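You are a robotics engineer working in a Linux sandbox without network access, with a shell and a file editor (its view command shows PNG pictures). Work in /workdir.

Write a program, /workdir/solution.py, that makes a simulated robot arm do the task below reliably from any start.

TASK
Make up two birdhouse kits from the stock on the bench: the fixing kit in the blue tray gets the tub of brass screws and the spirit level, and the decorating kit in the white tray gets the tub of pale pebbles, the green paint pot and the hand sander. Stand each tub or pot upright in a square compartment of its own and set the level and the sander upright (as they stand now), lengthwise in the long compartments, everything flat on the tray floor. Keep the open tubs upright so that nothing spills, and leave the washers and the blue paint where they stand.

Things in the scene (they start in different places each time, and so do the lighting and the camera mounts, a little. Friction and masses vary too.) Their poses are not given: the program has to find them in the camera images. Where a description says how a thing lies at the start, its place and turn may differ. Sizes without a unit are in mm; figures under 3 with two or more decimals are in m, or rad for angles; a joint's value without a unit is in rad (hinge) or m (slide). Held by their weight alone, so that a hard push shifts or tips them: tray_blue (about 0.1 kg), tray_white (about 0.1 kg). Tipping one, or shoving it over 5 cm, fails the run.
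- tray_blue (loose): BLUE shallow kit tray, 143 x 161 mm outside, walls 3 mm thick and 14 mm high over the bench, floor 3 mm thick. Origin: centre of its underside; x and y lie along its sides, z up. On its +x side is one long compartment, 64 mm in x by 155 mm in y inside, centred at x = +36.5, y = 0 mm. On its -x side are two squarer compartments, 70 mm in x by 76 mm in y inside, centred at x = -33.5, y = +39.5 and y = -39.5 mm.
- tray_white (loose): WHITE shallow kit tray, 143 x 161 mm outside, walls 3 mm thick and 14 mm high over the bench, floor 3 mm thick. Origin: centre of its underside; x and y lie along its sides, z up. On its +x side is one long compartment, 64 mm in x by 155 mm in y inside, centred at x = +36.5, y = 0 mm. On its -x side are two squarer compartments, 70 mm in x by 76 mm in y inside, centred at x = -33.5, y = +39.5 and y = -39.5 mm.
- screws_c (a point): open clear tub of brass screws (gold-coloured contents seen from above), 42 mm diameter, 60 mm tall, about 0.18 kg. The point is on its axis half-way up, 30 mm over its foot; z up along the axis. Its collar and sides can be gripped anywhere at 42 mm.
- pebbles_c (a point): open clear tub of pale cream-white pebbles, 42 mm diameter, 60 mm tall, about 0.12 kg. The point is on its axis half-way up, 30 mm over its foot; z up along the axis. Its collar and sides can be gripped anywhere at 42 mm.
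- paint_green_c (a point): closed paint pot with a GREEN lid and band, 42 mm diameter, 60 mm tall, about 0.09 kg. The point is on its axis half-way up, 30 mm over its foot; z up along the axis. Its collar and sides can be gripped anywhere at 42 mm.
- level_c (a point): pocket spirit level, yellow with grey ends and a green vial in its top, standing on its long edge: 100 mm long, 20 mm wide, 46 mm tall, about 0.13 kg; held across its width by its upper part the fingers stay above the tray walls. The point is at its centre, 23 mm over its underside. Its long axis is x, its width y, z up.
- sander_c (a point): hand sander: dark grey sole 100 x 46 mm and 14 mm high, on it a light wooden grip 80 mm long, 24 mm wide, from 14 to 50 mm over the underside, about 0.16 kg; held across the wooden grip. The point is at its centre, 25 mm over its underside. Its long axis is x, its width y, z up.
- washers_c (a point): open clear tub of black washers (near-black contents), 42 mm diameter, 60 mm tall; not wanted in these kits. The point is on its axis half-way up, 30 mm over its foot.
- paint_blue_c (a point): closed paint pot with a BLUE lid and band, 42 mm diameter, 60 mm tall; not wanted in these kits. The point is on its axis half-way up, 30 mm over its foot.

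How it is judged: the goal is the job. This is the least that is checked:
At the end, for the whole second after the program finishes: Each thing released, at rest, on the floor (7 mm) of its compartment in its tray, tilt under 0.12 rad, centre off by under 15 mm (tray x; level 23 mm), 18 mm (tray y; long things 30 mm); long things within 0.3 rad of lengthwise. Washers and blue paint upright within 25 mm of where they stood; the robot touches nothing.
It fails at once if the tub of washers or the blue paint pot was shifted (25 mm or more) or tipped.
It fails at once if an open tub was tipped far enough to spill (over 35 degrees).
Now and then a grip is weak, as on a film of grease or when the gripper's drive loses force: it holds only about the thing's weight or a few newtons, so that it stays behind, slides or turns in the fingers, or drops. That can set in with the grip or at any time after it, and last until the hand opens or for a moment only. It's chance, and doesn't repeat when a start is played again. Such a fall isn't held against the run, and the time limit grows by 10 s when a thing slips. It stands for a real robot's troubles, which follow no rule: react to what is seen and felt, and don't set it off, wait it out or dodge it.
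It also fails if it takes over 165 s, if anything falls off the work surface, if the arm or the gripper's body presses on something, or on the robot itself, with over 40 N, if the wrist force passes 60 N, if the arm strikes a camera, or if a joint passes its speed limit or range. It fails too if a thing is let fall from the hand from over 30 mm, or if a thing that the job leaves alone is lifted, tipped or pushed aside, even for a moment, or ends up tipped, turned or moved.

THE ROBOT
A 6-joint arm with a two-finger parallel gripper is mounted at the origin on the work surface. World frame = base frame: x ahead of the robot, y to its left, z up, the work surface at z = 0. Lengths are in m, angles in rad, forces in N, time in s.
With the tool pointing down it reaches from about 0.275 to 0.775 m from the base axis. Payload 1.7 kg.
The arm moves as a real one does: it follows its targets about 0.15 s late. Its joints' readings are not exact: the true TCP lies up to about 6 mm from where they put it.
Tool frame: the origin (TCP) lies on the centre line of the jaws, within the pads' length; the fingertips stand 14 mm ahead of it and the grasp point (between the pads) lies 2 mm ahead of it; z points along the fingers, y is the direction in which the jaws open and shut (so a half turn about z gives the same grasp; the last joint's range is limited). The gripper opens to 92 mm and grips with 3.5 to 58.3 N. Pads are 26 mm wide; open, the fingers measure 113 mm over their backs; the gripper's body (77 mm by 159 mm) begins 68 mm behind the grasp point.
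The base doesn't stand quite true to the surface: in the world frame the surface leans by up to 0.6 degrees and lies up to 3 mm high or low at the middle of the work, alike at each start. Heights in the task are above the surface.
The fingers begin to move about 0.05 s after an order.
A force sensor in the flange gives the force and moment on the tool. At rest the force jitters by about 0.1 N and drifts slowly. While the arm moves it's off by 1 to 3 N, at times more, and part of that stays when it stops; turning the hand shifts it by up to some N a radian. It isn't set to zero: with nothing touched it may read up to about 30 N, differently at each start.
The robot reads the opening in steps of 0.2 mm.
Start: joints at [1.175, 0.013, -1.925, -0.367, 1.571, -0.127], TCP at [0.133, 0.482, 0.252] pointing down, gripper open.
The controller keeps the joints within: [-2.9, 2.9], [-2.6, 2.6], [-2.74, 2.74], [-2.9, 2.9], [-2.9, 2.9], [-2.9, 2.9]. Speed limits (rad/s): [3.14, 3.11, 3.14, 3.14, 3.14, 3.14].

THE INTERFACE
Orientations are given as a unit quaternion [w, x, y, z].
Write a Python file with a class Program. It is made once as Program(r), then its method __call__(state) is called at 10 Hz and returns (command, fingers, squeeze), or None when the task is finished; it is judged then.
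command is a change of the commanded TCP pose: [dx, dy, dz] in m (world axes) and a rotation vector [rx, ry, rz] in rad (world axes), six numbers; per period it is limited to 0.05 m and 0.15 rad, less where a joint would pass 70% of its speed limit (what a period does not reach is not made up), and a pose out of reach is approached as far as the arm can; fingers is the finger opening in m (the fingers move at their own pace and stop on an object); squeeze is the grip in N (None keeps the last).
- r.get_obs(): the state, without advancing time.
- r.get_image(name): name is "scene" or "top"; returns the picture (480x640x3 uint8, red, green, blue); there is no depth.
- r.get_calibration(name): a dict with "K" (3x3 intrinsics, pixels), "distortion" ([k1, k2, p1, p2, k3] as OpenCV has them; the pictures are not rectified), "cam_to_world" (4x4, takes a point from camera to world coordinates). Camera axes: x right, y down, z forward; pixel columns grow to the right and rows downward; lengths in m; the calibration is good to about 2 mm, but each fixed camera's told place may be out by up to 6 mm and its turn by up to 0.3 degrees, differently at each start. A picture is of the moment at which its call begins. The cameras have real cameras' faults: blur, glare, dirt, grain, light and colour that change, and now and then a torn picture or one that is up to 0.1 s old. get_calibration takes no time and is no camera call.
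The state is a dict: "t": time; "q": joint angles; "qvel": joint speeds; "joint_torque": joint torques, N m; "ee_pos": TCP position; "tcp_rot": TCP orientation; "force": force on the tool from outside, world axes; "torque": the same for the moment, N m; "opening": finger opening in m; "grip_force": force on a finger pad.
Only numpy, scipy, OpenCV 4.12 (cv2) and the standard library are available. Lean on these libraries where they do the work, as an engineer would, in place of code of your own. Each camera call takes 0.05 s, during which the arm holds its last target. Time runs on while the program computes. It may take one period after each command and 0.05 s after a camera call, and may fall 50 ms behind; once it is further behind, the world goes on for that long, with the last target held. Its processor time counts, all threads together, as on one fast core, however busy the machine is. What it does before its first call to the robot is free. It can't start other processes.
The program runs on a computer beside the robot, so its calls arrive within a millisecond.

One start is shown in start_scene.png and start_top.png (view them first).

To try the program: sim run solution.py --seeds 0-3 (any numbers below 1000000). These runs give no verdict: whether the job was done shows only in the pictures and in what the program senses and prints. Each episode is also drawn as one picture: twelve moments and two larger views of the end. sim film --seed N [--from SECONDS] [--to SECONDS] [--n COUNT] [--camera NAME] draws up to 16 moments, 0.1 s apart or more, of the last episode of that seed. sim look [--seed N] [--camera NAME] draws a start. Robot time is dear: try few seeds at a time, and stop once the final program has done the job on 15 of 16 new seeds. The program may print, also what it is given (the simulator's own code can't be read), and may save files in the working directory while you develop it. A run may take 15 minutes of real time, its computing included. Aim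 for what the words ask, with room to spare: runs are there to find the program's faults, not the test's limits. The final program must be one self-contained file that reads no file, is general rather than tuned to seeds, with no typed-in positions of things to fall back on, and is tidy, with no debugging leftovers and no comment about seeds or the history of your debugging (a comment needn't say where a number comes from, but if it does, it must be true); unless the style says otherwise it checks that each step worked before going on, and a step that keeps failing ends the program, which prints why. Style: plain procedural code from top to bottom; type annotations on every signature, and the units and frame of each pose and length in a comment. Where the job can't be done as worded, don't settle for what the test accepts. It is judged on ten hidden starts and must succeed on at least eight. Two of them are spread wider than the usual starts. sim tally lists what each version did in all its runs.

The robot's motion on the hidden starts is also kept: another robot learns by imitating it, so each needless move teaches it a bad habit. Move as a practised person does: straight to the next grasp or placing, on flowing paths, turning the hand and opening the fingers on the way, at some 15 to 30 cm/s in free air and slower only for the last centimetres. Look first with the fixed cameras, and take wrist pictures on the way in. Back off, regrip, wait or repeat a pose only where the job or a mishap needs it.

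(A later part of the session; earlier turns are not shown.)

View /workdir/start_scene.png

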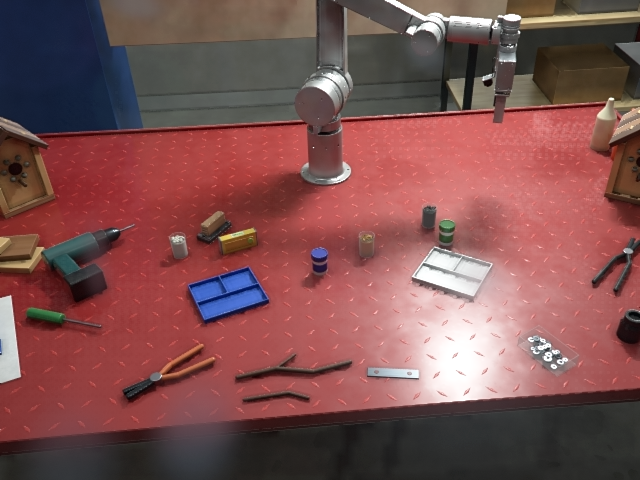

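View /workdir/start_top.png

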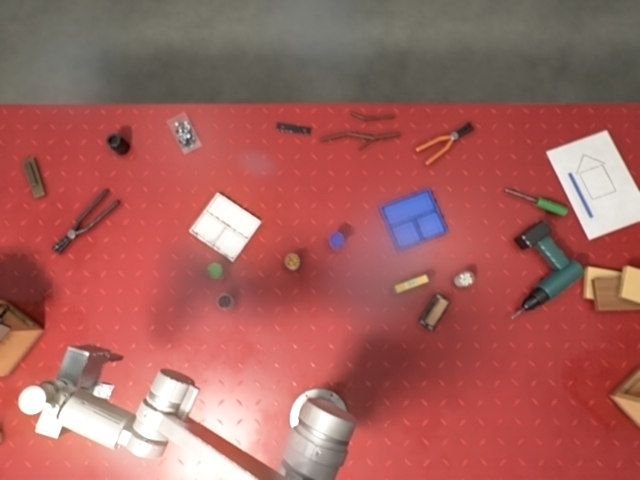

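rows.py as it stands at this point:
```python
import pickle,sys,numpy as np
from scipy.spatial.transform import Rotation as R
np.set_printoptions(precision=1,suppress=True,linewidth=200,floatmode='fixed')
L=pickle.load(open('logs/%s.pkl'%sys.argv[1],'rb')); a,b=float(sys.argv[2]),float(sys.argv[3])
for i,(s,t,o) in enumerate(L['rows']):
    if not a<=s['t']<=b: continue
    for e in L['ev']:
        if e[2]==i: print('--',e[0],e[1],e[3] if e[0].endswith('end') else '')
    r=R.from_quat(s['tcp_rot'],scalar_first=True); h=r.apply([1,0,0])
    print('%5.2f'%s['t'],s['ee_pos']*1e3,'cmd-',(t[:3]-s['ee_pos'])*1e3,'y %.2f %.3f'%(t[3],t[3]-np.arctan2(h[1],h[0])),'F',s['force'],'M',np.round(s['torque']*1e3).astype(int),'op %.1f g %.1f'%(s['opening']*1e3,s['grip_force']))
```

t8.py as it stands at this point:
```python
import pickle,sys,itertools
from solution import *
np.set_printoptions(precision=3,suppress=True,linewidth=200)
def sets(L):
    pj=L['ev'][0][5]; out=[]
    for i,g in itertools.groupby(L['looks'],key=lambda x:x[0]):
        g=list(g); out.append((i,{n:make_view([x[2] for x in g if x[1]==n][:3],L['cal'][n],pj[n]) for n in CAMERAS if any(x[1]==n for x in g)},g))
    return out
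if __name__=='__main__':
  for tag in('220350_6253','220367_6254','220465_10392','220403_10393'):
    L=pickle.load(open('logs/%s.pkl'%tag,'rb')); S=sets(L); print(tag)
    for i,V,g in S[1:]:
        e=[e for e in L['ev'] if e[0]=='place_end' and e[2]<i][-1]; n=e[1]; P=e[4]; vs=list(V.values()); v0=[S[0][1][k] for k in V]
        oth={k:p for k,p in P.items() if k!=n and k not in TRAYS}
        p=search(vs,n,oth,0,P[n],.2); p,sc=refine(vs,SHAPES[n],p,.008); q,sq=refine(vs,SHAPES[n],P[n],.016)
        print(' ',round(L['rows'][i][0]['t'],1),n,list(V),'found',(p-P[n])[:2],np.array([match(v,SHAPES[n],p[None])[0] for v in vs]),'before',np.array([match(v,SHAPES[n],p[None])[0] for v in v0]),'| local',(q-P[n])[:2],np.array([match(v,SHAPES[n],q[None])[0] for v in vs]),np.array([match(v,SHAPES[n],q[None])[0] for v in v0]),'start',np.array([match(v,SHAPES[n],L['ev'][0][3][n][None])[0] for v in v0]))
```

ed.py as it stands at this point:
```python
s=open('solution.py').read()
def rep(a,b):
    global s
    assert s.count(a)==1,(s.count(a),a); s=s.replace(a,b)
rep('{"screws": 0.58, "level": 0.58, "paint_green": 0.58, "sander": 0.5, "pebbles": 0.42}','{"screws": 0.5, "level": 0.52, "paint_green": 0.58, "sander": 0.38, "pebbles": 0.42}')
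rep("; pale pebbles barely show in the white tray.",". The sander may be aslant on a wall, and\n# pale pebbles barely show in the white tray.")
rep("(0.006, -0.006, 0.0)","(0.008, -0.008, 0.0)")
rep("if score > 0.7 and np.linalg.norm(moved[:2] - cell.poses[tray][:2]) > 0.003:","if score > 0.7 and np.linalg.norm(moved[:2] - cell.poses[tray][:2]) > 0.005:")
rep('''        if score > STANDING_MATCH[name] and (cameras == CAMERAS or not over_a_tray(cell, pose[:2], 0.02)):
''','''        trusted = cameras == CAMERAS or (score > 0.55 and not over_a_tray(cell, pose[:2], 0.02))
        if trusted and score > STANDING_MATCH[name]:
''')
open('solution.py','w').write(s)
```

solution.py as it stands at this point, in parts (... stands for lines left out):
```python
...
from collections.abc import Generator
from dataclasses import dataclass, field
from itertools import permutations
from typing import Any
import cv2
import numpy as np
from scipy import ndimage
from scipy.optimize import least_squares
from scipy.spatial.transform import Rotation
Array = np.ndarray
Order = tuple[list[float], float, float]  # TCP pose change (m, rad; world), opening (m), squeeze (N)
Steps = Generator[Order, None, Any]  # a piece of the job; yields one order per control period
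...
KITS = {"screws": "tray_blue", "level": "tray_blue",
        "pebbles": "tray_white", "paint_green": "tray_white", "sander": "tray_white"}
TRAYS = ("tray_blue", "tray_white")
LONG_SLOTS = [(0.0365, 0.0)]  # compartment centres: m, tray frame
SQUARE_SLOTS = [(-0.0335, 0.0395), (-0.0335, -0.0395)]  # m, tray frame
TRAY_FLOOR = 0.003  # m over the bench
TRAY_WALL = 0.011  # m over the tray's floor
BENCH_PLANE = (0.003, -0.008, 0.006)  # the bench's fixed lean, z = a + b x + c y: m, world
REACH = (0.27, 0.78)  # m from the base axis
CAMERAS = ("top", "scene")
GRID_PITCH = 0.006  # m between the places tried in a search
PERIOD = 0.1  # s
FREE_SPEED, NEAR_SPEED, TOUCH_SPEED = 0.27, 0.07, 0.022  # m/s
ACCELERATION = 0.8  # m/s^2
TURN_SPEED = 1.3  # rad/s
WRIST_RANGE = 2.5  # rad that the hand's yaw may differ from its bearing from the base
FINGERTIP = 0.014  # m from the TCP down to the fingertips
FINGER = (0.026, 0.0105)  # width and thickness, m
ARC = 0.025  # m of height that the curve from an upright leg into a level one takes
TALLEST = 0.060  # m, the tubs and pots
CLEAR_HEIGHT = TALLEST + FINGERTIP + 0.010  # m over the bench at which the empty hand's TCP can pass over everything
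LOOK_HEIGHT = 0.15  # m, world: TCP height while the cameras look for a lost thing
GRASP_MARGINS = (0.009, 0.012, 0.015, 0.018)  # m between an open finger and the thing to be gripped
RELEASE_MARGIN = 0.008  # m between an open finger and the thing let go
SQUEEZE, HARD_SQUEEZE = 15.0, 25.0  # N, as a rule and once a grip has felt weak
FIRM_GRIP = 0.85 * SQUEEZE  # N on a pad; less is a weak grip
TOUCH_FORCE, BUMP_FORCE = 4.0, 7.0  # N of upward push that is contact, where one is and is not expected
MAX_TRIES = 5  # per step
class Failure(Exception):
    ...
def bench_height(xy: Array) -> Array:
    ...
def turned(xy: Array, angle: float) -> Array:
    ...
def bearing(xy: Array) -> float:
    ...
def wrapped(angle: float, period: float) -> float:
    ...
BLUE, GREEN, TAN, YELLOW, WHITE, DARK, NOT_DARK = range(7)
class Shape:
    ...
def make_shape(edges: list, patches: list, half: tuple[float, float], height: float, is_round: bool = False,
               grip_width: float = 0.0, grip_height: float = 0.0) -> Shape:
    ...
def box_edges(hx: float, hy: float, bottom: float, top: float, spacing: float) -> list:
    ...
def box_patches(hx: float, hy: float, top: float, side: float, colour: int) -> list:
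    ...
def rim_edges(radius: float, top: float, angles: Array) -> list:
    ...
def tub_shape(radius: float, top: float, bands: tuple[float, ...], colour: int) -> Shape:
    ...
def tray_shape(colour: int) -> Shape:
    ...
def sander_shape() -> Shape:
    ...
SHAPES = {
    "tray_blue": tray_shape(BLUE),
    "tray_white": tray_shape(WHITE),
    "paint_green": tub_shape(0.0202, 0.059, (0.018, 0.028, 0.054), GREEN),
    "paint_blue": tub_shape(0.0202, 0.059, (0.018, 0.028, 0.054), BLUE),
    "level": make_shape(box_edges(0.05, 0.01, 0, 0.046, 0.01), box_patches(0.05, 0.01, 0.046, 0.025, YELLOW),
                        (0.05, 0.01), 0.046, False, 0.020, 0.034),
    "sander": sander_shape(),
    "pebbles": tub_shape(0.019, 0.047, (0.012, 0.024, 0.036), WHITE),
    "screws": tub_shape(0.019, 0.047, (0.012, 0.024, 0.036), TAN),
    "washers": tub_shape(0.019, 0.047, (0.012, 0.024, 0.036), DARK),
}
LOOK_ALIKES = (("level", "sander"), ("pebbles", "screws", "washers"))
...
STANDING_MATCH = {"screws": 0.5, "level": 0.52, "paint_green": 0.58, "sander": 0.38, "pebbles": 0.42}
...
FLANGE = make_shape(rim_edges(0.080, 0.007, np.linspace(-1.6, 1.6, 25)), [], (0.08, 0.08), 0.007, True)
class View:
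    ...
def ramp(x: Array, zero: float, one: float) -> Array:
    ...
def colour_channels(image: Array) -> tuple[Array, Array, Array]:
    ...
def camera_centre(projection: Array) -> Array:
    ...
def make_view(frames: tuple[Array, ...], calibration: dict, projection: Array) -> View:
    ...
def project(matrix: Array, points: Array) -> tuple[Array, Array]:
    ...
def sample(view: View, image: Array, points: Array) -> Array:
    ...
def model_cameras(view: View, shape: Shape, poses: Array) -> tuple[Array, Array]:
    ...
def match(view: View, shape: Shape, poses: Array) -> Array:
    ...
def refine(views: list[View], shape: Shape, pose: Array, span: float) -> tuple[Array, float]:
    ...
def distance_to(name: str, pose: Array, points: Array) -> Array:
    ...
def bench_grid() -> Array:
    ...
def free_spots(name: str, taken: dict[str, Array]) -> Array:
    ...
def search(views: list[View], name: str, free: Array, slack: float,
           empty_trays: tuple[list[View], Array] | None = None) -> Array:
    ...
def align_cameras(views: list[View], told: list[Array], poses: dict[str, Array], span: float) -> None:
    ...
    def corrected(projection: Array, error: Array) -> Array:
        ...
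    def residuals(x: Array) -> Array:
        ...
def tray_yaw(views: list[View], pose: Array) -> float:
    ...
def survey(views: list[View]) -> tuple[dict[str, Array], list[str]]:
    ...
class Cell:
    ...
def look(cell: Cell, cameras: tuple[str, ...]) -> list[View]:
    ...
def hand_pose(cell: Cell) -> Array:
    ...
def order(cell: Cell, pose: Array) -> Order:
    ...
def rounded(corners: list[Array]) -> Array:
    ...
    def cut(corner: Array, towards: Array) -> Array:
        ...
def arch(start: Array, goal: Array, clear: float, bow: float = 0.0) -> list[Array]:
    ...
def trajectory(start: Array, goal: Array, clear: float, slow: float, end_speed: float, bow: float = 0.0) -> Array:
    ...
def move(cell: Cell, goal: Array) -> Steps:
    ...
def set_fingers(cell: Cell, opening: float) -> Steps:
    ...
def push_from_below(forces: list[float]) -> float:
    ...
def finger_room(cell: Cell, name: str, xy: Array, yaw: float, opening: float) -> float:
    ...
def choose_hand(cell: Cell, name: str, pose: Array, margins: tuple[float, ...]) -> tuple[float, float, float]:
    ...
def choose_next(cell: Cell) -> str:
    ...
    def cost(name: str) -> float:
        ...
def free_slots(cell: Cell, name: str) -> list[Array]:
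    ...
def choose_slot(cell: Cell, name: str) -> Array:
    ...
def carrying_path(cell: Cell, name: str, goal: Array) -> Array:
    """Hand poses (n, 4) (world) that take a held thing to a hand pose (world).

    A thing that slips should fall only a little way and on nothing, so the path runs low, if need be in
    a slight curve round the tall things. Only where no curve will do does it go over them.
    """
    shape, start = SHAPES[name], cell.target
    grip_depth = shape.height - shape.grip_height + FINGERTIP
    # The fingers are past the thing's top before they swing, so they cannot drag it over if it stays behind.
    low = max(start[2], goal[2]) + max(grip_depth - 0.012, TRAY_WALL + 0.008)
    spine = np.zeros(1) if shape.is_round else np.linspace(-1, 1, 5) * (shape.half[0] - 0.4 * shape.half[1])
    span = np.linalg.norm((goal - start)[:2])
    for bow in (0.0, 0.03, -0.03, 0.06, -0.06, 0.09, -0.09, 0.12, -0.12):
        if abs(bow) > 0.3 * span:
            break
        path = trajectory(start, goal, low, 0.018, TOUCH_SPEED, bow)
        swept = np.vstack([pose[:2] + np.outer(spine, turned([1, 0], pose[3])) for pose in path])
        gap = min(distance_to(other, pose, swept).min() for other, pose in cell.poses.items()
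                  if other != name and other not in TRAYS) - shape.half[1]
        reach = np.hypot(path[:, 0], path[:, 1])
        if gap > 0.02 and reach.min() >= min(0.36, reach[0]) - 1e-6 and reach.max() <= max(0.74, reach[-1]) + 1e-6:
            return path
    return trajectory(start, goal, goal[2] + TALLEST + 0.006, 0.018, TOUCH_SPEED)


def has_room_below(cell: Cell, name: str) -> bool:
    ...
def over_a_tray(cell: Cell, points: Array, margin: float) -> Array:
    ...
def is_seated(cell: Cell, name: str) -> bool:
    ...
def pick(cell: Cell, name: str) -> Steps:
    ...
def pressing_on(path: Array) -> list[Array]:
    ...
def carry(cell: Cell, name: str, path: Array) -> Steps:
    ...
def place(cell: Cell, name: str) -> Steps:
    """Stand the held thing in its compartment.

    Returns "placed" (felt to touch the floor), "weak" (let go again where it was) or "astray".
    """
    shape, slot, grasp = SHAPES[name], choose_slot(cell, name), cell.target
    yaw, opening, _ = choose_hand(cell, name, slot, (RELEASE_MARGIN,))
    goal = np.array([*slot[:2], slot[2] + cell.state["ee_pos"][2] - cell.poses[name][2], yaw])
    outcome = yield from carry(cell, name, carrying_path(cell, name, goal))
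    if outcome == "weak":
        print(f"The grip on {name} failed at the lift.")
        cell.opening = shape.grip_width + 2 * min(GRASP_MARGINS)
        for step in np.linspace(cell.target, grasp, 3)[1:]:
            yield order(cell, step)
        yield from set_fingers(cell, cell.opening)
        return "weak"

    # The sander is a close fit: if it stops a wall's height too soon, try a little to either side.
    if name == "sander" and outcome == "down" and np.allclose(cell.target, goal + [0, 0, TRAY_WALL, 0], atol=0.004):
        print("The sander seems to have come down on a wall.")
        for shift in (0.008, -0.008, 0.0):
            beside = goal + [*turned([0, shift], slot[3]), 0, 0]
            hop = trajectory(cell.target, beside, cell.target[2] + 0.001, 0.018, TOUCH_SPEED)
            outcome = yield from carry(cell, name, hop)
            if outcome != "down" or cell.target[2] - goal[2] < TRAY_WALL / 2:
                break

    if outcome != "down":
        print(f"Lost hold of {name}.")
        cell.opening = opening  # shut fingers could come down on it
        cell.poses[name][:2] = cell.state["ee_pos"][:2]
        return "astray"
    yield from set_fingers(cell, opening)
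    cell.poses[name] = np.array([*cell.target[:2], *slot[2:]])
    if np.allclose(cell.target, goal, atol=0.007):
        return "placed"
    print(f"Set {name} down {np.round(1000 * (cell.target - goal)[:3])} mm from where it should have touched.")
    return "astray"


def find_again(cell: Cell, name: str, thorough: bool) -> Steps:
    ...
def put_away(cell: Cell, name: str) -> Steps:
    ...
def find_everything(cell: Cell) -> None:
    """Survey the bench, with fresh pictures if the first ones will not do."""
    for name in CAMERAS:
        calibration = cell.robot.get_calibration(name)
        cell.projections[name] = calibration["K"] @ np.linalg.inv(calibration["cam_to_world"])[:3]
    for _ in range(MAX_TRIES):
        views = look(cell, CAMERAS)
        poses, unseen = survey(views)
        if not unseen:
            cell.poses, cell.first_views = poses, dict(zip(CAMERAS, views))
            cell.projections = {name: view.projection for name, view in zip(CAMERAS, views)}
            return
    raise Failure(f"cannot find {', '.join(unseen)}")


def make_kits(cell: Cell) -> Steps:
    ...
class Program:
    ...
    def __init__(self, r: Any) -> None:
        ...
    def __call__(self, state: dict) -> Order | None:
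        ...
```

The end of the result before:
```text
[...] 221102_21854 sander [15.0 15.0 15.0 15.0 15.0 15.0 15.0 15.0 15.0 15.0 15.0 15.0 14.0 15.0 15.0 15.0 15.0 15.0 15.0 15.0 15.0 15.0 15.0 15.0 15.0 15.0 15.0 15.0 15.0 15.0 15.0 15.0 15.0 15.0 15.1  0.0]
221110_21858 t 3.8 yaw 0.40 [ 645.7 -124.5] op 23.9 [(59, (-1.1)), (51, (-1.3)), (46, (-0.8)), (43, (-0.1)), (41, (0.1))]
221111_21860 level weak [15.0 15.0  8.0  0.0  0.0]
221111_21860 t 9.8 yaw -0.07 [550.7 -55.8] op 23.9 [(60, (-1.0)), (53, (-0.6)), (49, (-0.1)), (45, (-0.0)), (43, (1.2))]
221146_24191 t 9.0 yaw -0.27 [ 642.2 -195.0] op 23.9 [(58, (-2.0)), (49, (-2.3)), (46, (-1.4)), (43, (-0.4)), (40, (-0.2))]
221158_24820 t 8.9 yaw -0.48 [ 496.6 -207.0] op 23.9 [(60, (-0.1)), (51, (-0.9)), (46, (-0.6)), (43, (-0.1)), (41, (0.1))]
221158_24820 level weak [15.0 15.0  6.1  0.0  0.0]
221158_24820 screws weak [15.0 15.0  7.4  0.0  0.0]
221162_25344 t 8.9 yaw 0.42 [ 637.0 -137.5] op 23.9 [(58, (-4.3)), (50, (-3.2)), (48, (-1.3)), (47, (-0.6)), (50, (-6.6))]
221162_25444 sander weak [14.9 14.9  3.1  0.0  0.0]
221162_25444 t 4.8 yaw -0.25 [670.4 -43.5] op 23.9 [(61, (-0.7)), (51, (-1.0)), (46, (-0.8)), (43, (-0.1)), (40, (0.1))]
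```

```bash
cd /workdir; python3 rows.py 221162_25344 10.0 13.4 | cut -c1-150
cat > e.py <<'E'
import pickle,sys
from t8 import *
np.set_printoptions(precision=1,suppress=True,linewidth=200,floatmode='fixed')
A=[];B=[];sx=[]
for tag in sys.argv[1:]:
    L=pickle.load(open('logs/%s.pkl'%tag,'rb')); S=sets(L); V=list(S[-1][1].values()); R=L['rows']; ev=L['ev']; a_=[];b_=[]
    for a,b in zip(ev,ev[1:]):
        if a[0]!='place' or b[3]=='weak': continue
        n=a[1]; s0,t0,_=R[a[2]]; s1,t1,_=R[b[2]]
        p,sc=refine(V[:1],SHAPES[n],b[4][n],.012); d=p[:2]-s1['ee_pos'][:2]
        p0=turned([1,0],t0[3]); p1=turned([1,0],t1[3]); j1=turned([0,1],t1[3])
        if n!='pebbles': a_+=[j1,p1-p0]; b_+=[d@j1,d@p1-(a[3][n][:2]-s0['ee_pos'][:2])@p0]
        if n in('sander','level'): sx.append((n,turned(d,-a[3][KITS[n]][3])[0]*1e3))
    print(tag,np.linalg.lstsq(np.array(a_),np.array(b_)*1e3)[0]); A+=a_;B+=b_
x=np.linalg.lstsq(np.array(A),np.array(B)*1e3)[0]; print(x,np.std(np.array(A)@x-np.array(B)*1e3))
for n in('sander','level'): print(n,np.array([v for m,v in sx if m==n]))
E
python3 e.py $(awk '/ log /{print $2}' out.txt)
```

```text
10.03 [ 603.1 -155.1   83.7] cmd- [ 56.5  27.7 -11.7] y -1.11 -0.168 F [10.2  3.4  2.1] M [ -24 -386  387] op 23.9 g 15.0
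10.13 [ 627.1 -145.2   82.0] cmd- [ 42.6  22.1 -20.7] y -1.14 -0.122 F [9.3 4.2 2.8] M [  -9 -415  405] op 23.9 g 15.0
10.23 [ 648.9 -136.2   77.6] cmd- [ 21.4  13.4 -24.6] y -1.15 -0.068 F [10.1  4.1  1.9] M [ -21 -457  444] op 23.9 g 15.0
10.33 [ 663.7 -129.9   69.1] cmd- [  6.7   7.1 -21.3] y -1.15 -0.026 F [10.3  3.9  2.3] M [ -11 -509  442] op 23.9 g 15.0
10.43 [ 667.5 -126.8   57.7] cmd- [  2.9   4.0 -13.9] y -1.15 -0.005 F [10.2  3.3  1.4] M [ -48 -415  444] op 23.9 g 15.0
10.53 [ 667.9 -125.3   50.2] cmd- [2.4 2.6 0.0] y -1.15 0.002 F [ 6.9  4.9 13.9] M [-82 452 443] op 23.9 g 15.0
10.63 [ 669.7 -124.6   48.0] cmd- [0.6 1.8 7.4] y -1.15 0.002 F [9.8 3.0 1.3] M [ -51 -408  462] op 23.9 g 15.0
10.73 [ 669.4 -123.6   47.1] cmd- [ 0.4  0.6 19.9] y -1.15 0.002 F [9.9 2.8 1.5] M [ -50 -403  443] op 23.9 g 15.0
10.83 [ 668.5 -122.8   49.7] cmd- [-1.2 -1.3 26.1] y -1.15 0.001 F [9.8 3.5 0.4] M [ -11 -399  481] op 23.9 g 15.0
10.93 [ 668.8 -122.7   59.5] cmd- [-4.8 -2.8 10.6] y -1.15 0.001 F [10.8  2.7  1.7] M [ -53 -360  460] op 23.9 g 15.0
11.03 [ 670.2 -123.1   73.4] cmd- [ -7.1  -2.8 -14.8] y -1.15 0.001 F [9.5 3.2 2.9] M [ -28 -412  476] op 23.9 g 15.0
11.13 [ 668.4 -122.7   76.5] cmd- [ -5.4  -3.3 -24.5] y -1.15 -0.003 F [9.6 3.4 3.4] M [ -20 -408  453] op 23.9 g 15.0
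11.23 [ 665.8 -123.2   68.9] cmd- [ -2.7  -2.8 -21.7] y -1.15 -0.003 F [9.7 3.4 2.7] M [ -51 -365  466] op 23.9 g 15.0
11.33 [ 663.6 -124.1   57.5] cmd- [ -0.6  -1.9 -14.0] y -1.15 -0.002 F [10.8  3.0  0.6] M [ -52 -388  463] op 23.9 g 15.0
11.43 [ 663.3 -124.7   50.2] cmd- [-0.3 -1.3  0.0] y -1.15 -0.001 F [ 5.9  5.8 20.2] M [226 826 429] op 24.1 g 15.1
11.53 [ 665.2 -125.3   49.6] cmd- [-2.1 -0.6  5.8] y -1.15 -0.001 F [ 6.4  5.8 20.8] M [307 671 414] op 24.3 g 15.3
11.63 [ 665.0 -125.4   49.8] cmd- [-0.8 -0.1 17.4] y -1.15 -0.001 F [11.4  2.2 12.3] M [-351 -495  443] op 24.3 g 14.9
11.73 [ 662.8 -125.0   50.4] cmd- [ 6.4  1.8 25.5] y -1.15 -0.000 F [10.3  2.6  0.9] M [ -43 -381  462] op 24.3 g 14.8
11.83 [ 661.6 -124.6   56.9] cmd- [13.9  4.2 13.9] y -1.15 -0.000 F [10.2  3.5  0.7] M [ -29 -344  447] op 24.3 g 14.8
11.93 [ 665.4 -125.6   69.0] cmd- [ 12.0   6.1 -10.2] y -1.15 0.002 F [9.4 2.5 1.4] M [ -73 -302  457] op 24.3 g 14.8
12.03 [ 674.1 -125.1   77.0] cmd- [  3.6   5.6 -25.0] y -1.15 0.003 F [10.2  3.0  2.3] M [ -59 -418  469] op 24.3 g 14.8
12.13 [ 677.9 -122.3   69.5] cmd- [ -0.2   2.8 -22.3] y -1.15 0.002 F [11.7  3.3  2.4] M [ -47 -444  467] op 24.3 g 14.8
12.23 [ 676.6 -120.1   55.2] cmd- [  1.1   0.7 -11.7] y -1.15 0.001 F [9.8 3.6 1.4] M [ -28 -387  446] op 24.3 g 14.8
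12.33 [ 676.3 -119.4   47.8] cmd- [ 1.4 -0.0 -7.2] y -1.15 0.000 F [9.4 3.3 1.0] M [ -59 -395  459] op 24.3 g 14.8
12.43 [ 676.8 -119.3   44.7] cmd- [ 0.8 -0.1 -6.5] y -1.15 0.000 F [9.9 3.6 1.6] M [ -64 -396  475] op 24.3 g 14.8
12.53 [ 677.4 -119.3   42.4] cmd- [ 0.3 -0.2 -6.4] y -1.15 0.000 F [9.4 2.8 2.1] M [ -49 -394  465] op 24.3 g 14.8
12.63 [ 677.6 -119.3   40.0] cmd- [ 0.0 -0.2 -6.2] y -1.15 0.000 F [9.4 3.6 1.3] M [ -34 -385  466] op 24.3 g 14.8
12.73 [ 678.8 -119.6   39.3] cmd- [-1.1  0.1  0.0] y -1.15 0.000 F [8.8 3.2 8.2] M [ -32 -189  465] op 23.9 g 14.9
12.83 [ 679.8 -119.9   39.0] cmd- [-2.2  0.4  0.3] y -1.15 0.000 F [ 6.7  4.1 13.9] M [ 98 335 429] op 23.9 g 15.0
12.93 [ 679.4 -119.8   38.5] cmd- [-1.8  0.3  0.7] y -1.15 0.000 F [10.0  3.6  4.4] M [ -53 -407  450] op 29.7 g 0.0
-- place_end sander astray
13.03 [ 678.5 -119.5   37.8] cmd- [-0.8  0.0  7.1] y -1.15 0.000 F [9.5 3.3 3.7] M [ -65 -389  451] op 38.8 g 0.0
13.13 [ 678.2 -119.4   38.6] cmd- [-0.6 -0.0 19.1] y -1.15 0.000 F [10.3  3.2  3.5] M [ -42 -396  469] op 39.8 g 0.0
13.23 [ 677.5 -119.3   41.7] cmd- [ 0.2 -0.2 35.3] y -1.15 0.000 F [10.5  3.0  3.0] M [ -42 -371  456] op 39.9 g 0.0
13.33 [ 677.1 -119.2   51.2] cmd- [-2.4 -1.4 41.4] y -1.15 0.000 F [10.2  3.5  3.7] M [ -41 -381  465] op 39.9 g 0.0
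221107_21856 [-1.8 -5.9]
221102_21854 [-2.8 -3.1]
221110_21858 [-1.0 -8.7]
221111_21860 [-0.5 -3.6]
221146_24191 [-2.5 -6.6]
221158_24820 [-1.4 -1.1]
221162_25344 [-3.2 -4.6]
221162_25444 [-2.2 -1.1]
[-2.0 -4.6] 2.2467162698135743
sander [-3.7 -6.1 -5.5 -4.7 -4.0 -3.3 -6.9 -3.9]
level [ 1.9 -1.5 -3.1  1.8  1.2  1.8 -1.1 -0.3]
```

```bash
cd /workdir; cat > ed.py <<'E'
s=open('solution.py').read()
def rep(a,b):
    global s
    assert s.count(a)==1,(s.count(a),a); s=s.replace(a,b)
rep('REACH = (','HAND_OFFSET = (-0.002, -0.004, 0.0)  # m, world: calibrated place of the TCP as seen, less its place as read\nREACH = (')
rep('''            cell.poses, cell.first_views = poses, dict(zip(CAMERAS, views))
''','''            # From here on, places are given as the arm's own readings would put them.
            for view in views:
                view.projection[:, 3] += view.projection[:, :3] @ HAND_OFFSET
            cell.poses = {name: pose - [*HAND_OFFSET, 0] for name, pose in poses.items()}
            cell.first_views = dict(zip(CAMERAS, views))
''')
rep('''    low = max(start[2], goal[2]) + max(grip_depth - 0.012, TRAY_WALL + 0.008)
''','''    # The close-fitting sander comes down from higher up, so that the arm has settled when it enters.
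    lead_in = 0.032 if name == "sander" else 0.022
    low = max(start[2] + grip_depth - 0.012, goal[2] + lead_in)
''')
rep("trajectory(start, goal, low, 0.018, TOUCH_SPEED, bow)","trajectory(start, goal, low, lead_in, TOUCH_SPEED, bow)")
rep("TALLEST + 0.006, 0.018, TOUCH_SPEED)","TALLEST + 0.006, lead_in, TOUCH_SPEED)")
rep('''        for shift in (0.008, -0.008, 0.0):
            beside = goal + [*turned([0, shift], slot[3]), 0, 0]
            hop = trajectory(cell.target, beside,''','''        for shift in (-0.008, 0.008, 0.0):
            goal[:2] = slot[:2] + turned([0, shift], slot[3])
            hop = trajectory(cell.target, goal,''')
open('solution.py','w').write(s)
E
python3 ed.py; OMP_NUM_THREADS=1 python3 t9.py; awk 'length>120' solution.py; python3 -m pyflakes solution.py 2>&1 | head; sed -n '1,75p;380,800p' solution.py
```

```text
screws 0.8958333333333334 0.049836558816269055 0.018
level 0.7291666666666666 0.044661995905152546 0.018
pebbles 0.9375 0.04989054946210561 0.01653813043804196
paint_green 0.9375 0.04990190519648367 0.01723611446295363
sander 0.7916666666666666 0.053885511448348584 0.018
0.0806566989999995
                  + [distance_to(other, pose, xy) > min(SHAPES[name].half) / 2 for other, pose in taken.items()], axis=0)
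"""Make up two birdhouse kits: find the stock and the trays, then pick, place and check each thing.

Conventions: lengths in m, angles in rad, forces in N, time in s. A *pose* is the array
[x, y, z, yaw] in the world (= robot base) frame. For a thing, (x, y, z) is the centre of its
underside and yaw the heading of its x axis. For the hand, which always points down, (x, y, z)
is the TCP and yaw the heading of the tool's x axis; the jaws move at right angles to it.
"""
from collections.abc import Generator
from dataclasses import dataclass, field
from itertools import permutations
from typing import Any

import cv2
import numpy as np
from scipy import ndimage
from scipy.optimize import least_squares
from scipy.spatial.transform import Rotation

Array = np.ndarray
Order = tuple[list[float], float, float]  # TCP pose change (m, rad; world), opening (m), squeeze (N)
Steps = Generator[Order, None, Any]  # a piece of the job; yields one order per control period

# ---------------------------------------------------------------- the job and the cell

KITS = {"screws": "tray_blue", "level": "tray_blue",
        "pebbles": "tray_white", "paint_green": "tray_white", "sander": "tray_white"}
TRAYS = ("tray_blue", "tray_white")
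LONG_SLOTS = [(0.0365, 0.0)]  # compartment centres: m, tray frame
SQUARE_SLOTS = [(-0.0335, 0.0395), (-0.0335, -0.0395)]  # m, tray frame
TRAY_FLOOR = 0.003  # m over the bench
TRAY_WALL = 0.011  # m over the tray's floor
BENCH_PLANE = (0.003, -0.008, 0.006)  # the bench's fixed lean, z = a + b x + c y: m, world
HAND_OFFSET = (-0.002, -0.004, 0.0)  # m, world: calibrated place of the TCP as seen, less its place as read
REACH = (0.27, 0.78)  # m from the base axis
CAMERAS = ("top", "scene")
GRID_PITCH = 0.006  # m between the places tried in a search

PERIOD = 0.1  # s
FREE_SPEED, NEAR_SPEED, TOUCH_SPEED = 0.27, 0.07, 0.022  # m/s
ACCELERATION = 0.8  # m/s^2
TURN_SPEED = 1.3  # rad/s
WRIST_RANGE = 2.5  # rad that the hand's yaw may differ from its bearing from the base
FINGERTIP = 0.014  # m from the TCP down to the fingertips
FINGER = (0.026, 0.0105)  # width and thickness, m
ARC = 0.025  # m of height that the curve from an upright leg into a level one takes
TALLEST = 0.060  # m, the tubs and pots
CLEAR_HEIGHT = TALLEST + FINGERTIP + 0.010  # m over the bench at which the empty hand's TCP can pass over everything
LOOK_HEIGHT = 0.15  # m, world: TCP height while the cameras look for a lost thing
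GRASP_MARGINS = (0.009, 0.012, 0.015, 0.018)  # m between an open finger and the thing to be gripped
RELEASE_MARGIN = 0.008  # m between an open finger and the thing let go
SQUEEZE, HARD_SQUEEZE = 15.0, 25.0  # N, as a rule and once a grip has felt weak
FIRM_GRIP = 0.85 * SQUEEZE  # N on a pad; less is a weak grip
TOUCH_FORCE, BUMP_FORCE = 4.0, 7.0  # N of upward push that is contact, where one is and is not expected
MAX_TRIES = 5  # per step


class Failure(Exception):
    """The job cannot go on; the message says why."""


def bench_height(xy: Array) -> Array:
    """Height of the bench (m, world) under points (..., 2+) (m, world)."""
    return BENCH_PLANE[0] + BENCH_PLANE[1] * xy[..., 0] + BENCH_PLANE[2] * xy[..., 1]


def turned(xy: Array, angle: float) -> Array:
    """Planar vectors (..., 2) (m) turned by an angle (rad)."""
    c, s = np.cos(angle), np.sin(angle)
    return np.asarray(xy) @ np.array([[c, s], [-s, c]])


def bearing(xy: Array) -> float:
    """Heading (rad) of a vector's first two components."""
    return np.arctan2(xy[1], xy[0])

                  for k in range(2)]
        return np.concatenate([np.ravel(misses), x[:12], (x[12:] - start[12:]) / 0.05])

    start = np.concatenate([np.zeros(12)] + [pose[:2] for pose in poses.values()])
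    best = least_squares(residuals, start, loss="soft_l1", x_scale="jac", ftol=1e-4).x
    for k, view in enumerate(views):
        view.projection = corrected(told[k], best[6 * k:6 * k + 6])
    for pose, xy in zip(poses.values(), best[12:].reshape(-1, 2)):
        pose[:3] = *xy, bench_height(xy)


def tray_yaw(views: list[View], pose: Array) -> float:
    """Settle a tray's half turn (rad, world) by the short divider, which lies on its -x side."""
    divider = [[[x, y, z], [0.006, 0, 0], [0, 0, 1], [0, 0, 1]]
               for x in np.linspace(-0.058, -0.012, 8) for y in (-0.004, 0, 0.004) for z in (0.005, 0.014)]
    shape = make_shape(divider, [], (0.035, 0.0015), 0.014)
    yaw = wrapped(pose[3], np.pi)
    options = np.array([[*pose[:3], yaw], [*pose[:3], yaw + np.pi]])
    facing_out, facing_in = sum(match(view, shape, options) for view in views)
    # If glare hides the divider from both cameras, the long compartment is taken to be the far one.
    return yaw + np.pi if facing_in > facing_out + 0.03 else yaw


def survey(views: list[View]) -> tuple[dict[str, Array], list[str]]:
    """Poses (world) of all things, and the names of any that match poorly. Corrects the views' projections."""
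    told = [view.projection for view in views]
    poses: dict[str, Array] = {}
    for name in TRAYS:
        poses[name] = search(views, name, free_spots(name, poses), 0.018)
    align_cameras(views, told, poses, 0.024)
    for name in [name for name in SHAPES if name not in TRAYS]:
        poses[name] = search(views, name, free_spots(name, poses), 0.006)
    for names in LOOK_ALIKES:  # share out their places in the way that fits best as a whole
        fits = {(name, place): refine(views, SHAPES[name], poses[place], 0.008) for name in names for place in names}
        best = max(permutations(names), key=lambda places: sum(fits[pair][1] for pair in zip(names, places)))
        poses.update({name: fits[name, place][0] for name, place in zip(names, best)})
    align_cameras(views, told, poses, 0.008)
    unseen = []
    for name, shape in SHAPES.items():
        poses[name], score = refine(views, shape, poses[name], 0.004)
        if score < 0.4:
            unseen.append(name)
    for name in TRAYS:
        poses[name][3] = tray_yaw(views, poses[name])
    return poses, unseen


# ---------------------------------------------------------------- the robot

@dataclass
class Cell:
    """Everything the procedures below know about the robot and the bench."""
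    robot: Any
    state: dict = field(default_factory=dict)  # the latest readings
    target: Array = field(default_factory=lambda: np.zeros(4))  # commanded hand pose, world
    opening: float = 0.092  # commanded, m
    squeeze: float = SQUEEZE  # commanded, N
    first_views: dict[str, View] = field(default_factory=dict)  # per camera, with the trays still empty
    projections: dict[str, Array] = field(default_factory=dict)  # per camera: world (m) to pixels
    poses: dict[str, Array] = field(default_factory=dict)  # per thing, world
    done: list[str] = field(default_factory=list)  # the things that stand in their compartments


def look(cell: Cell, cameras: tuple[str, ...]) -> list[View]:
    """Fresh views from these cameras."""
    rounds = [[cell.robot.get_image(name) for name in cameras] for _ in range(3)]
    return [make_view(frames, cell.robot.get_calibration(name), cell.projections[name])
            for name, frames in zip(cameras, zip(*rounds))]


def hand_pose(cell: Cell) -> Array:
    """The measured hand pose (world), its yaw unwrapped round its bearing from the base."""
    position = cell.state["ee_pos"]
    x_axis = Rotation.from_quat(cell.state["tcp_rot"], scalar_first=True).apply([1, 0, 0])
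    return np.append(position, bearing(position) + wrapped(bearing(x_axis) - bearing(position), 2 * np.pi))


def order(cell: Cell, pose: Array) -> Order:
    """The order that takes the commanded hand pose to `pose` (world)."""
    change = pose - cell.target
    cell.target = pose.copy()
    return [*change[:3], 0.0, 0.0, change[3]], cell.opening, cell.squeeze


def rounded(corners: list[Array]) -> Array:
    """Closely spaced points (n, 3) along a polyline (m, world) whose corners are rounded off."""
    def cut(corner: Array, towards: Array) -> Array:
        """Where the curve round a corner joins a leg; upright legs stay straight for longer."""
        leg = towards - corner
        length = np.linalg.norm(leg) + 1e-9
        return corner + leg / length * (min(ARC, length) if np.hypot(*leg[:2]) < 1e-3 else min(0.09, length / 2))

    u = np.linspace(0, 1, 20)[:, None]
    points = [corners[0]]
    for before, corner, after in zip(corners, corners[1:], corners[2:]):
        points.extend((1 - u) ** 2 * cut(corner, before) + 2 * u * (1 - u) * corner + u ** 2 * cut(corner, after))
    points = np.array(points + [corners[-1]])
    along = np.append(0, np.cumsum(np.linalg.norm(np.diff(points, axis=0), axis=1)))
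    even = np.linspace(0, along[-1], max(3, int(along[-1] / 0.002)))
    return np.column_stack([np.interp(even, along, axis) for axis in points.T])


def arch(start: Array, goal: Array, clear: float, bow: float = 0.0) -> list[Array]:
    """Corners (m, world) of a path between two hand poses that moves sideways only above `clear` (m, world).

    It swings `bow` (m) to the left of the straight line, or out round the robot's base if it must.
    """
    if np.linalg.norm((goal - start)[:2]) < 0.002 and abs(goal[3] - start[3]) < 0.02:
        return [start[:3], goal[:3]]
    first = np.append(start[:2], clear + ARC) if start[2] < clear else start[:3]
    last = np.append(goal[:2], clear + ARC) if goal[2] < clear else goal[:3]
    corners = [start[:3], first, last, goal[:3]]
    nearest = min(np.linspace(first, last, 21), key=lambda point: np.hypot(*point[:2]))
    if np.hypot(*nearest[:2]) < min(0.34, np.hypot(*start[:2]) - 0.02, np.hypot(*goal[:2]) - 0.02):
        corners.insert(2, np.append(nearest[:2] * 0.37 / np.hypot(*nearest[:2]), nearest[2]))
    elif bow:
        corners.insert(2, (first + last) / 2 + np.append(turned([0, bow], bearing(last - first)), 0))
    return corners[:1] + [b for a, b in zip(corners, corners[1:]) if np.linalg.norm(b - a) > 1e-4]


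def trajectory(start: Array, goal: Array, clear: float, slow: float, end_speed: float, bow: float = 0.0) -> Array:
    """Hand poses (n, 4) (world), one per period, along the arch from one pose to another.

    The hand turns above the height `clear` (m, world), takes the last `slow` (m) gently and arrives
    at `end_speed` (m/s).
    """
    points = rounded(arch(start, goal, clear, bow))
    step = np.linalg.norm(np.diff(points, axis=0), axis=1).mean() + 1e-9

    share = np.cumsum(np.where(points[:, 2] >= clear - 0.002, 1.0, 1e-6))
    share = (share - share[0]) / (share[-1] - share[0])
    yaw = start[3] + (goal[3] - start[3]) * (0.6 * share + 0.4 * share ** 2 * (3 - 2 * share))

    bend = np.linalg.norm(np.gradient(np.gradient(points, step, axis=0), step, axis=0), axis=1)
    speed = np.minimum(FREE_SPEED, np.sqrt(2 * ACCELERATION / (bend + 1e-6)))
    speed = np.minimum(speed, TURN_SPEED / (abs(np.gradient(yaw, step)) + 1e-6))
    left = step * np.arange(len(points))[::-1]
    speed = np.where(left < slow, np.minimum(speed, end_speed + (NEAR_SPEED - end_speed) * left / slow), speed)
    speed[0] = 0.02
    for indices, back in ((range(1, len(speed)), -1), (range(len(speed) - 2, -1, -1), 1)):
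        for i in indices:
            speed[i] = min(speed[i], np.sqrt(speed[i + back] ** 2 + 2 * ACCELERATION * step))
    times = np.append(0, np.cumsum(np.maximum(2 * step / (speed[1:] + speed[:-1]), abs(np.diff(yaw)) / TURN_SPEED)))
    ticks = np.linspace(0, times[-1], int(np.ceil(times[-1] / PERIOD)) + 1)[1:]
    return np.column_stack([np.interp(ticks, times, axis) for axis in (*points.T, yaw)])


def move(cell: Cell, goal: Array) -> Steps:
    """Take the empty hand to a pose (world) in free air."""
    for step in trajectory(cell.target, goal, CLEAR_HEIGHT, 0.003, 0.03):
        yield order(cell, step)


def set_fingers(cell: Cell, opening: float) -> Steps:
    """Move the fingers towards an opening (m) until they are nearly there, grip firmly or stop."""
    cell.opening, readings = opening, [cell.state["opening"]]
    while len(readings) < 4 or abs(readings[-1] - readings[-3]) > 0.0005:
        yield order(cell, cell.target)
        readings.append(cell.state["opening"])
        if abs(readings[-1] - opening) < 0.008 or (opening < readings[-1] and cell.state["grip_force"] > FIRM_GRIP):
            return


def push_from_below(forces: list[float]) -> float:
    """By how much (N) the last of these upward force readings exceeds the ones just before it."""
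    return forces[-1] - np.median(forces[-6:-1]) if len(forces) > 3 else 0.0


# ---------------------------------------------------------------- planning

def finger_room(cell: Cell, name: str, xy: Array, yaw: float, opening: float) -> float:
    """Gap (m) from the fingers, at xy (m, world), yaw (rad) and opening (m), to the stock other than `name`."""
    outline = [(x, side * (opening / 2 + y)) for x in np.linspace(-0.5, 0.5, 3) * FINGER[0]
               for y in (0, FINGER[1]) for side in (-1, 1)]
    points = xy + turned(outline, yaw)
    return min(distance_to(other, pose, points).min() for other, pose in cell.poses.items()
               if other != name and other not in TRAYS)


def choose_hand(cell: Cell, name: str, pose: Array, margins: tuple[float, ...]) -> tuple[float, float, float]:
    """Hand yaw (rad, world), opening (m) and least finger gap (m) round a thing at a pose (world).

    Each finger stands off the thing by one of the margins (m). Room comes first, then the smaller turn.
    """
    shape, now = SHAPES[name], cell.target[3]
    yaws = now + np.linspace(-2.4, 2.4, 25) if shape.is_round else pose[3] + np.pi * np.arange(-3, 4)
    options = []
    for yaw in yaws[abs(yaws - bearing(pose)) < WRIST_RANGE]:
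        for margin in margins:
            opening = shape.grip_width + 2 * margin
            room = min(finger_room(cell, name, pose[:2], yaw, opening), margin + max(GRASP_MARGINS) - max(margins))
            options.append((room - 0.002 * abs(yaw - now), yaw, opening, room))
    return max(options)[1:]


def choose_next(cell: Cell) -> str:
    """The nearest thing still to be put away; but a kit's long thing rather first and a hemmed-in one late."""
    todo = [name for name in KITS if name not in cell.done]

    def cost(name: str) -> float:
        """Roughly the m of travel that starting with this thing is worth."""
        room = choose_hand(cell, name, cell.poses[name], GRASP_MARGINS)[2]
        in_the_way = SHAPES[name].is_round and any(KITS[other] == KITS[name] and not SHAPES[other].is_round
                                                   for other in todo)
        return np.linalg.norm(cell.poses[name][:2] - cell.target[:2]) + 0.4 * in_the_way + 100 * max(0.014 - room, 0)
    return min(todo, key=cost)


def free_slots(cell: Cell, name: str) -> list[Array]:
    """Poses (world) for a thing on the floor of each free compartment of its kind."""
    tray = cell.poses[KITS[name]]
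    spots = tray[:2] + turned(SQUARE_SLOTS if SHAPES[name].is_round else LONG_SLOTS, tray[3])
    return [np.array([*xy, bench_height(xy) + TRAY_FLOOR, tray[3] + np.pi / 2]) for xy in spots
            if all(np.linalg.norm(xy - cell.poses[other][:2]) > 0.035 for other in cell.done)]


def choose_slot(cell: Cell, name: str) -> Array:
    """The nearest free slot (a pose, world), or the one that is out of the way of the kit's next tub."""
    slots = free_slots(cell, name)
    if not slots:
        raise Failure(f"no free compartment for {name}")
    for other in KITS:
        if other != name and other not in cell.done and KITS[other] == KITS[name] and SHAPES[other].is_round:
            return max(slots, key=lambda slot: np.linalg.norm(slot[:2] - cell.poses[other][:2]))
    return min(slots, key=lambda slot: np.linalg.norm(slot[:2] - cell.poses[name][:2]))


def carrying_path(cell: Cell, name: str, goal: Array) -> Array:
    """Hand poses (n, 4) (world) that take a held thing to a hand pose (world).

    A thing that slips should fall only a little way and on nothing, so the path runs low, if need be in
    a slight curve round the tall things. Only where no curve will do does it go over them.
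    """
    shape, start = SHAPES[name], cell.target
    grip_depth = shape.height - shape.grip_height + FINGERTIP
    # The fingers are past the thing's top before they swing, so they cannot drag it over if it stays behind.
    # The close-fitting sander comes down from higher up, so that the arm has settled when it enters.
    lead_in = 0.032 if name == "sander" else 0.022
    low = max(start[2] + grip_depth - 0.012, goal[2] + lead_in)
    spine = np.zeros(1) if shape.is_round else np.linspace(-1, 1, 5) * (shape.half[0] - 0.4 * shape.half[1])
    span = np.linalg.norm((goal - start)[:2])
    for bow in (0.0, 0.03, -0.03, 0.06, -0.06, 0.09, -0.09, 0.12, -0.12):
        if abs(bow) > 0.3 * span:
            break
        path = trajectory(start, goal, low, lead_in, TOUCH_SPEED, bow)
        swept = np.vstack([pose[:2] + np.outer(spine, turned([1, 0], pose[3])) for pose in path])
        gap = min(distance_to(other, pose, swept).min() for other, pose in cell.poses.items()
                  if other != name and other not in TRAYS) - shape.half[1]
        reach = np.hypot(path[:, 0], path[:, 1])
        if gap > 0.02 and reach.min() >= min(0.36, reach[0]) - 1e-6 and reach.max() <= max(0.74, reach[-1]) + 1e-6:
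            return path
    return trajectory(start, goal, goal[2] + TALLEST + 0.006, lead_in, TOUCH_SPEED)


def has_room_below(cell: Cell, name: str) -> bool:
    """Whether the held thing could be stood on the bench straight under the commanded hand."""
    return all(distance_to(other, pose, cell.target[:2]) > SHAPES[name].half[0] + 0.025
               for other, pose in cell.poses.items() if other != name)


def over_a_tray(cell: Cell, points: Array, margin: float) -> Array:
    """Whether points (..., 2) (m, world) lie within `margin` (m) of a tray."""
    return np.min([distance_to(tray, cell.poses[tray], points) for tray in TRAYS], axis=0) <= margin


def is_seated(cell: Cell, name: str) -> bool:
    """Whether a thing is so near a free compartment's middle that it cannot be leaning on a wall."""
    pose, is_round = cell.poses[name], SHAPES[name].is_round
    limits = (0.009, 0.006) if is_round else (0.018, 0.005)  # m along and across the tray's long side
    return any(np.all(abs(turned(pose[:2] - slot[:2], -slot[3])) < limits)
               and (is_round or abs(wrapped(pose[3] - slot[3], np.pi)) < 0.1) for slot in free_slots(cell, name))


# ---------------------------------------------------------------- picking and placing

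def pick(cell: Cell, name: str) -> Steps:
    """Reach for a thing and grip it; returns "held", "weak" (let go again) or "astray"."""
    shape, pose = SHAPES[name], cell.poses[name]
    yaw, opening, _ = choose_hand(cell, name, pose, GRASP_MARGINS)
    goal = np.array([*pose[:2], pose[2] + shape.grip_height, yaw])
    clear, forces = pose[2] + CLEAR_HEIGHT, []
    cell.squeeze = SQUEEZE
    for step in [*trajectory(cell.target, goal, clear, 0.012, 0.03), goal]:
        if cell.state["ee_pos"][2] > clear - 0.005:
            cell.opening = opening
        yield order(cell, step)
        forces.append(cell.state["force"][2])
        if np.allclose(step[:2], goal[:2]) and push_from_below(forces) > BUMP_FORCE:
            print(f"A finger met something on the way down to {name}.")
            return "astray"
    yield from set_fingers(cell, 0.0)
    around_it = abs(cell.state["opening"] - shape.grip_width) < 0.005
    if around_it and cell.state["grip_force"] > FIRM_GRIP:
        return "held"
    print(f"The grip on {name} is weak." if around_it else f"The fingers missed {name}.")
    yield from set_fingers(cell, opening)
    return "weak" if around_it else "astray"


def pressing_on(path: Array) -> list[Array]:
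    """A path of hand poses (world) that goes on slowly for some 15 mm below its end."""
    return [*path, *(path[-1] - [0, 0, depth, 0] for depth in np.arange(1, 8) * TOUCH_SPEED * PERIOD)]


def carry(cell: Cell, name: str, path: Array) -> Steps:
    """Take the held thing along a path of hand poses (world) and down until it touches.

    Returns "down", "lost" (it fell out) or "weak" (the grip failed as it left the ground). If the grip
    stays weak on the way, the thing is brought down on the first free spot instead.
    """
    shape, start, goal, steps = SHAPES[name], cell.target, path[-1], pressing_on(path)
    forces, weak_periods = [], 0
    while steps:
        over_goal = np.allclose(steps[0][:2], goal[:2])
        if weak_periods and over_goal and cell.target[2] - steps[0][2] > NEAR_SPEED * PERIOD:  # it may hang low
            steps.insert(0, np.array([*goal[:2], cell.target[2] - NEAR_SPEED * PERIOD, goal[3]]))
        yield order(cell, steps.pop(0))
        z, grip = cell.state["ee_pos"][2], cell.state["grip_force"]
        if grip < 1.0 and cell.state["opening"] < shape.grip_width - 0.003:
            return "lost"
        forces.append(cell.state["force"][2])
        push = push_from_below(forces)
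        if over_goal and z - goal[2] < 0.035 and push > (TOUCH_FORCE if z - goal[2] < 0.012 else BUMP_FORCE):
            break
        if grip < FIRM_GRIP:
            if len(forces) < 5 and z < start[2] + 0.004:
                return "weak"
            weak_periods, cell.squeeze = weak_periods + 1, HARD_SQUEEZE
            if weak_periods > 1 and not over_goal and z > start[2] + 0.04 and has_room_below(cell, name):
                goal = np.array([*cell.target[:2], bench_height(cell.target) + shape.grip_height, cell.target[3]])
                steps = pressing_on(trajectory(cell.target, goal, goal[2], 0.018, TOUCH_SPEED))
    cell.squeeze = SQUEEZE
    yield order(cell, np.array([*goal[:2], z, goal[3]]))
    return "down"


def place(cell: Cell, name: str) -> Steps:
    """Stand the held thing in its compartment.

    Returns "placed" (felt to touch the floor), "weak" (let go again where it was) or "astray".
    """
    shape, slot, grasp = SHAPES[name], choose_slot(cell, name), cell.target
    yaw, opening, _ = choose_hand(cell, name, slot, (RELEASE_MARGIN,))
    goal = np.array([*slot[:2], slot[2] + cell.state["ee_pos"][2] - cell.poses[name][2], yaw])
    outcome = yield from carry(cell, name, carrying_path(cell, name, goal))
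    if outcome == "weak":
        print(f"The grip on {name} failed at the lift.")
        cell.opening = shape.grip_width + 2 * min(GRASP_MARGINS)
        for step in np.linspace(cell.target, grasp, 3)[1:]:
            yield order(cell, step)
        yield from set_fingers(cell, cell.opening)
        return "weak"

    # The sander is a close fit: if it stops a wall's height too soon, try a little to either side.
    if name == "sander" and outcome == "down" and np.allclose(cell.target, goal + [0, 0, TRAY_WALL, 0], atol=0.004):
        print("The sander seems to have come down on a wall.")
        for shift in (-0.008, 0.008, 0.0):
            goal[:2] = slot[:2] + turned([0, shift], slot[3])
            hop = trajectory(cell.target, goal, cell.target[2] + 0.001, 0.018, TOUCH_SPEED)
            outcome = yield from carry(cell, name, hop)
            if outcome != "down" or cell.target[2] - goal[2] < TRAY_WALL / 2:
                break

    if outcome != "down":
        print(f"Lost hold of {name}.")
        cell.opening = opening  # shut fingers could come down on it
        cell.poses[name][:2] = cell.state["ee_pos"][:2]
        return "astray"
    yield from set_fingers(cell, opening)
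    cell.poses[name] = np.array([*cell.target[:2], *slot[2:]])
    if np.allclose(cell.target, goal, atol=0.007):
        return "placed"
    print(f"Set {name} down {np.round(1000 * (cell.target - goal)[:3])} mm from where it should have touched.")
    return "astray"


def find_again(cell: Cell, name: str, thorough: bool) -> Steps:
    """After a mishap, get the hand out of the way and update the poses of a thing and of the trays.

    On the open bench the scene camera, which looks in under the raised hand, is enough. Otherwise,
    or if `thorough`, the arm swings aside for the top camera too.
    """
    lag = cell.state["ee_pos"][2] - cell.target[2]
    if lag > 0.005:  # still on its way down
        yield order(cell, cell.target + [0, 0, min(lag, 0.035), 0])
    expected, stands = cell.poses[name], []
    if not thorough and not over_a_tray(cell, expected[:2], 0.02):
        stands.append((np.array([*cell.target[:2], LOOK_HEIGHT, cell.target[3]]), ("scene",)))
    for side in (0.5, -0.5) if expected[1] > 0 else (-0.5, 0.5):
        heading = bearing(expected) + side
        yaw = np.clip(cell.target[3], heading - WRIST_RANGE, heading + WRIST_RANGE)
        stands.append((np.array([*turned([0.4, 0], heading), LOOK_HEIGHT, yaw]), CAMERAS))

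    xy = bench_grid()[..., :2]
    others = {other: pose for other, pose in cell.poses.items() if other != name and other not in TRAYS}
    free = free_spots(name, others) & (np.linalg.norm(xy - expected[:2], axis=-1) < 0.2)
    for stand, cameras in stands:
        yield from move(cell, stand)
        views = look(cell, cameras)
        resting = cell.robot.get_obs()["ee_pos"]
        if np.linalg.norm(resting - cell.target[:3]) > 0.006:  # the controller has cut an order short
            cell.target[:3] = resting
        empty_trays = [cell.first_views[camera] for camera in cameras], over_a_tray(cell, xy, 0.01)
        pose = search(views, name, free, 0.0, empty_trays)
        pose[2] += TRAY_FLOOR * over_a_tray(cell, pose[:2], 0.0)
        pose, score = refine(views, SHAPES[name], pose, 0.006)
        trusted = cameras == CAMERAS or (score > 0.55 and not over_a_tray(cell, pose[:2], 0.02))
        if trusted and score > STANDING_MATCH[name]:
            cell.poses[name] = pose
            for tray in TRAYS:
                moved, score = refine(views, SHAPES[tray], cell.poses[tray], 0.016)
                if score > 0.7 and np.linalg.norm(moved[:2] - cell.poses[tray][:2]) > 0.005:
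                    cell.poses[tray] = moved
            return
    raise Failure(f"cannot see {name} standing upright anywhere near where it was lost")


def put_away(cell: Cell, name: str) -> Steps:
    """Bring one thing to its compartment, gripping it anew after each mishap."""
    looked_before = False
    for _ in range(MAX_TRIES):
```

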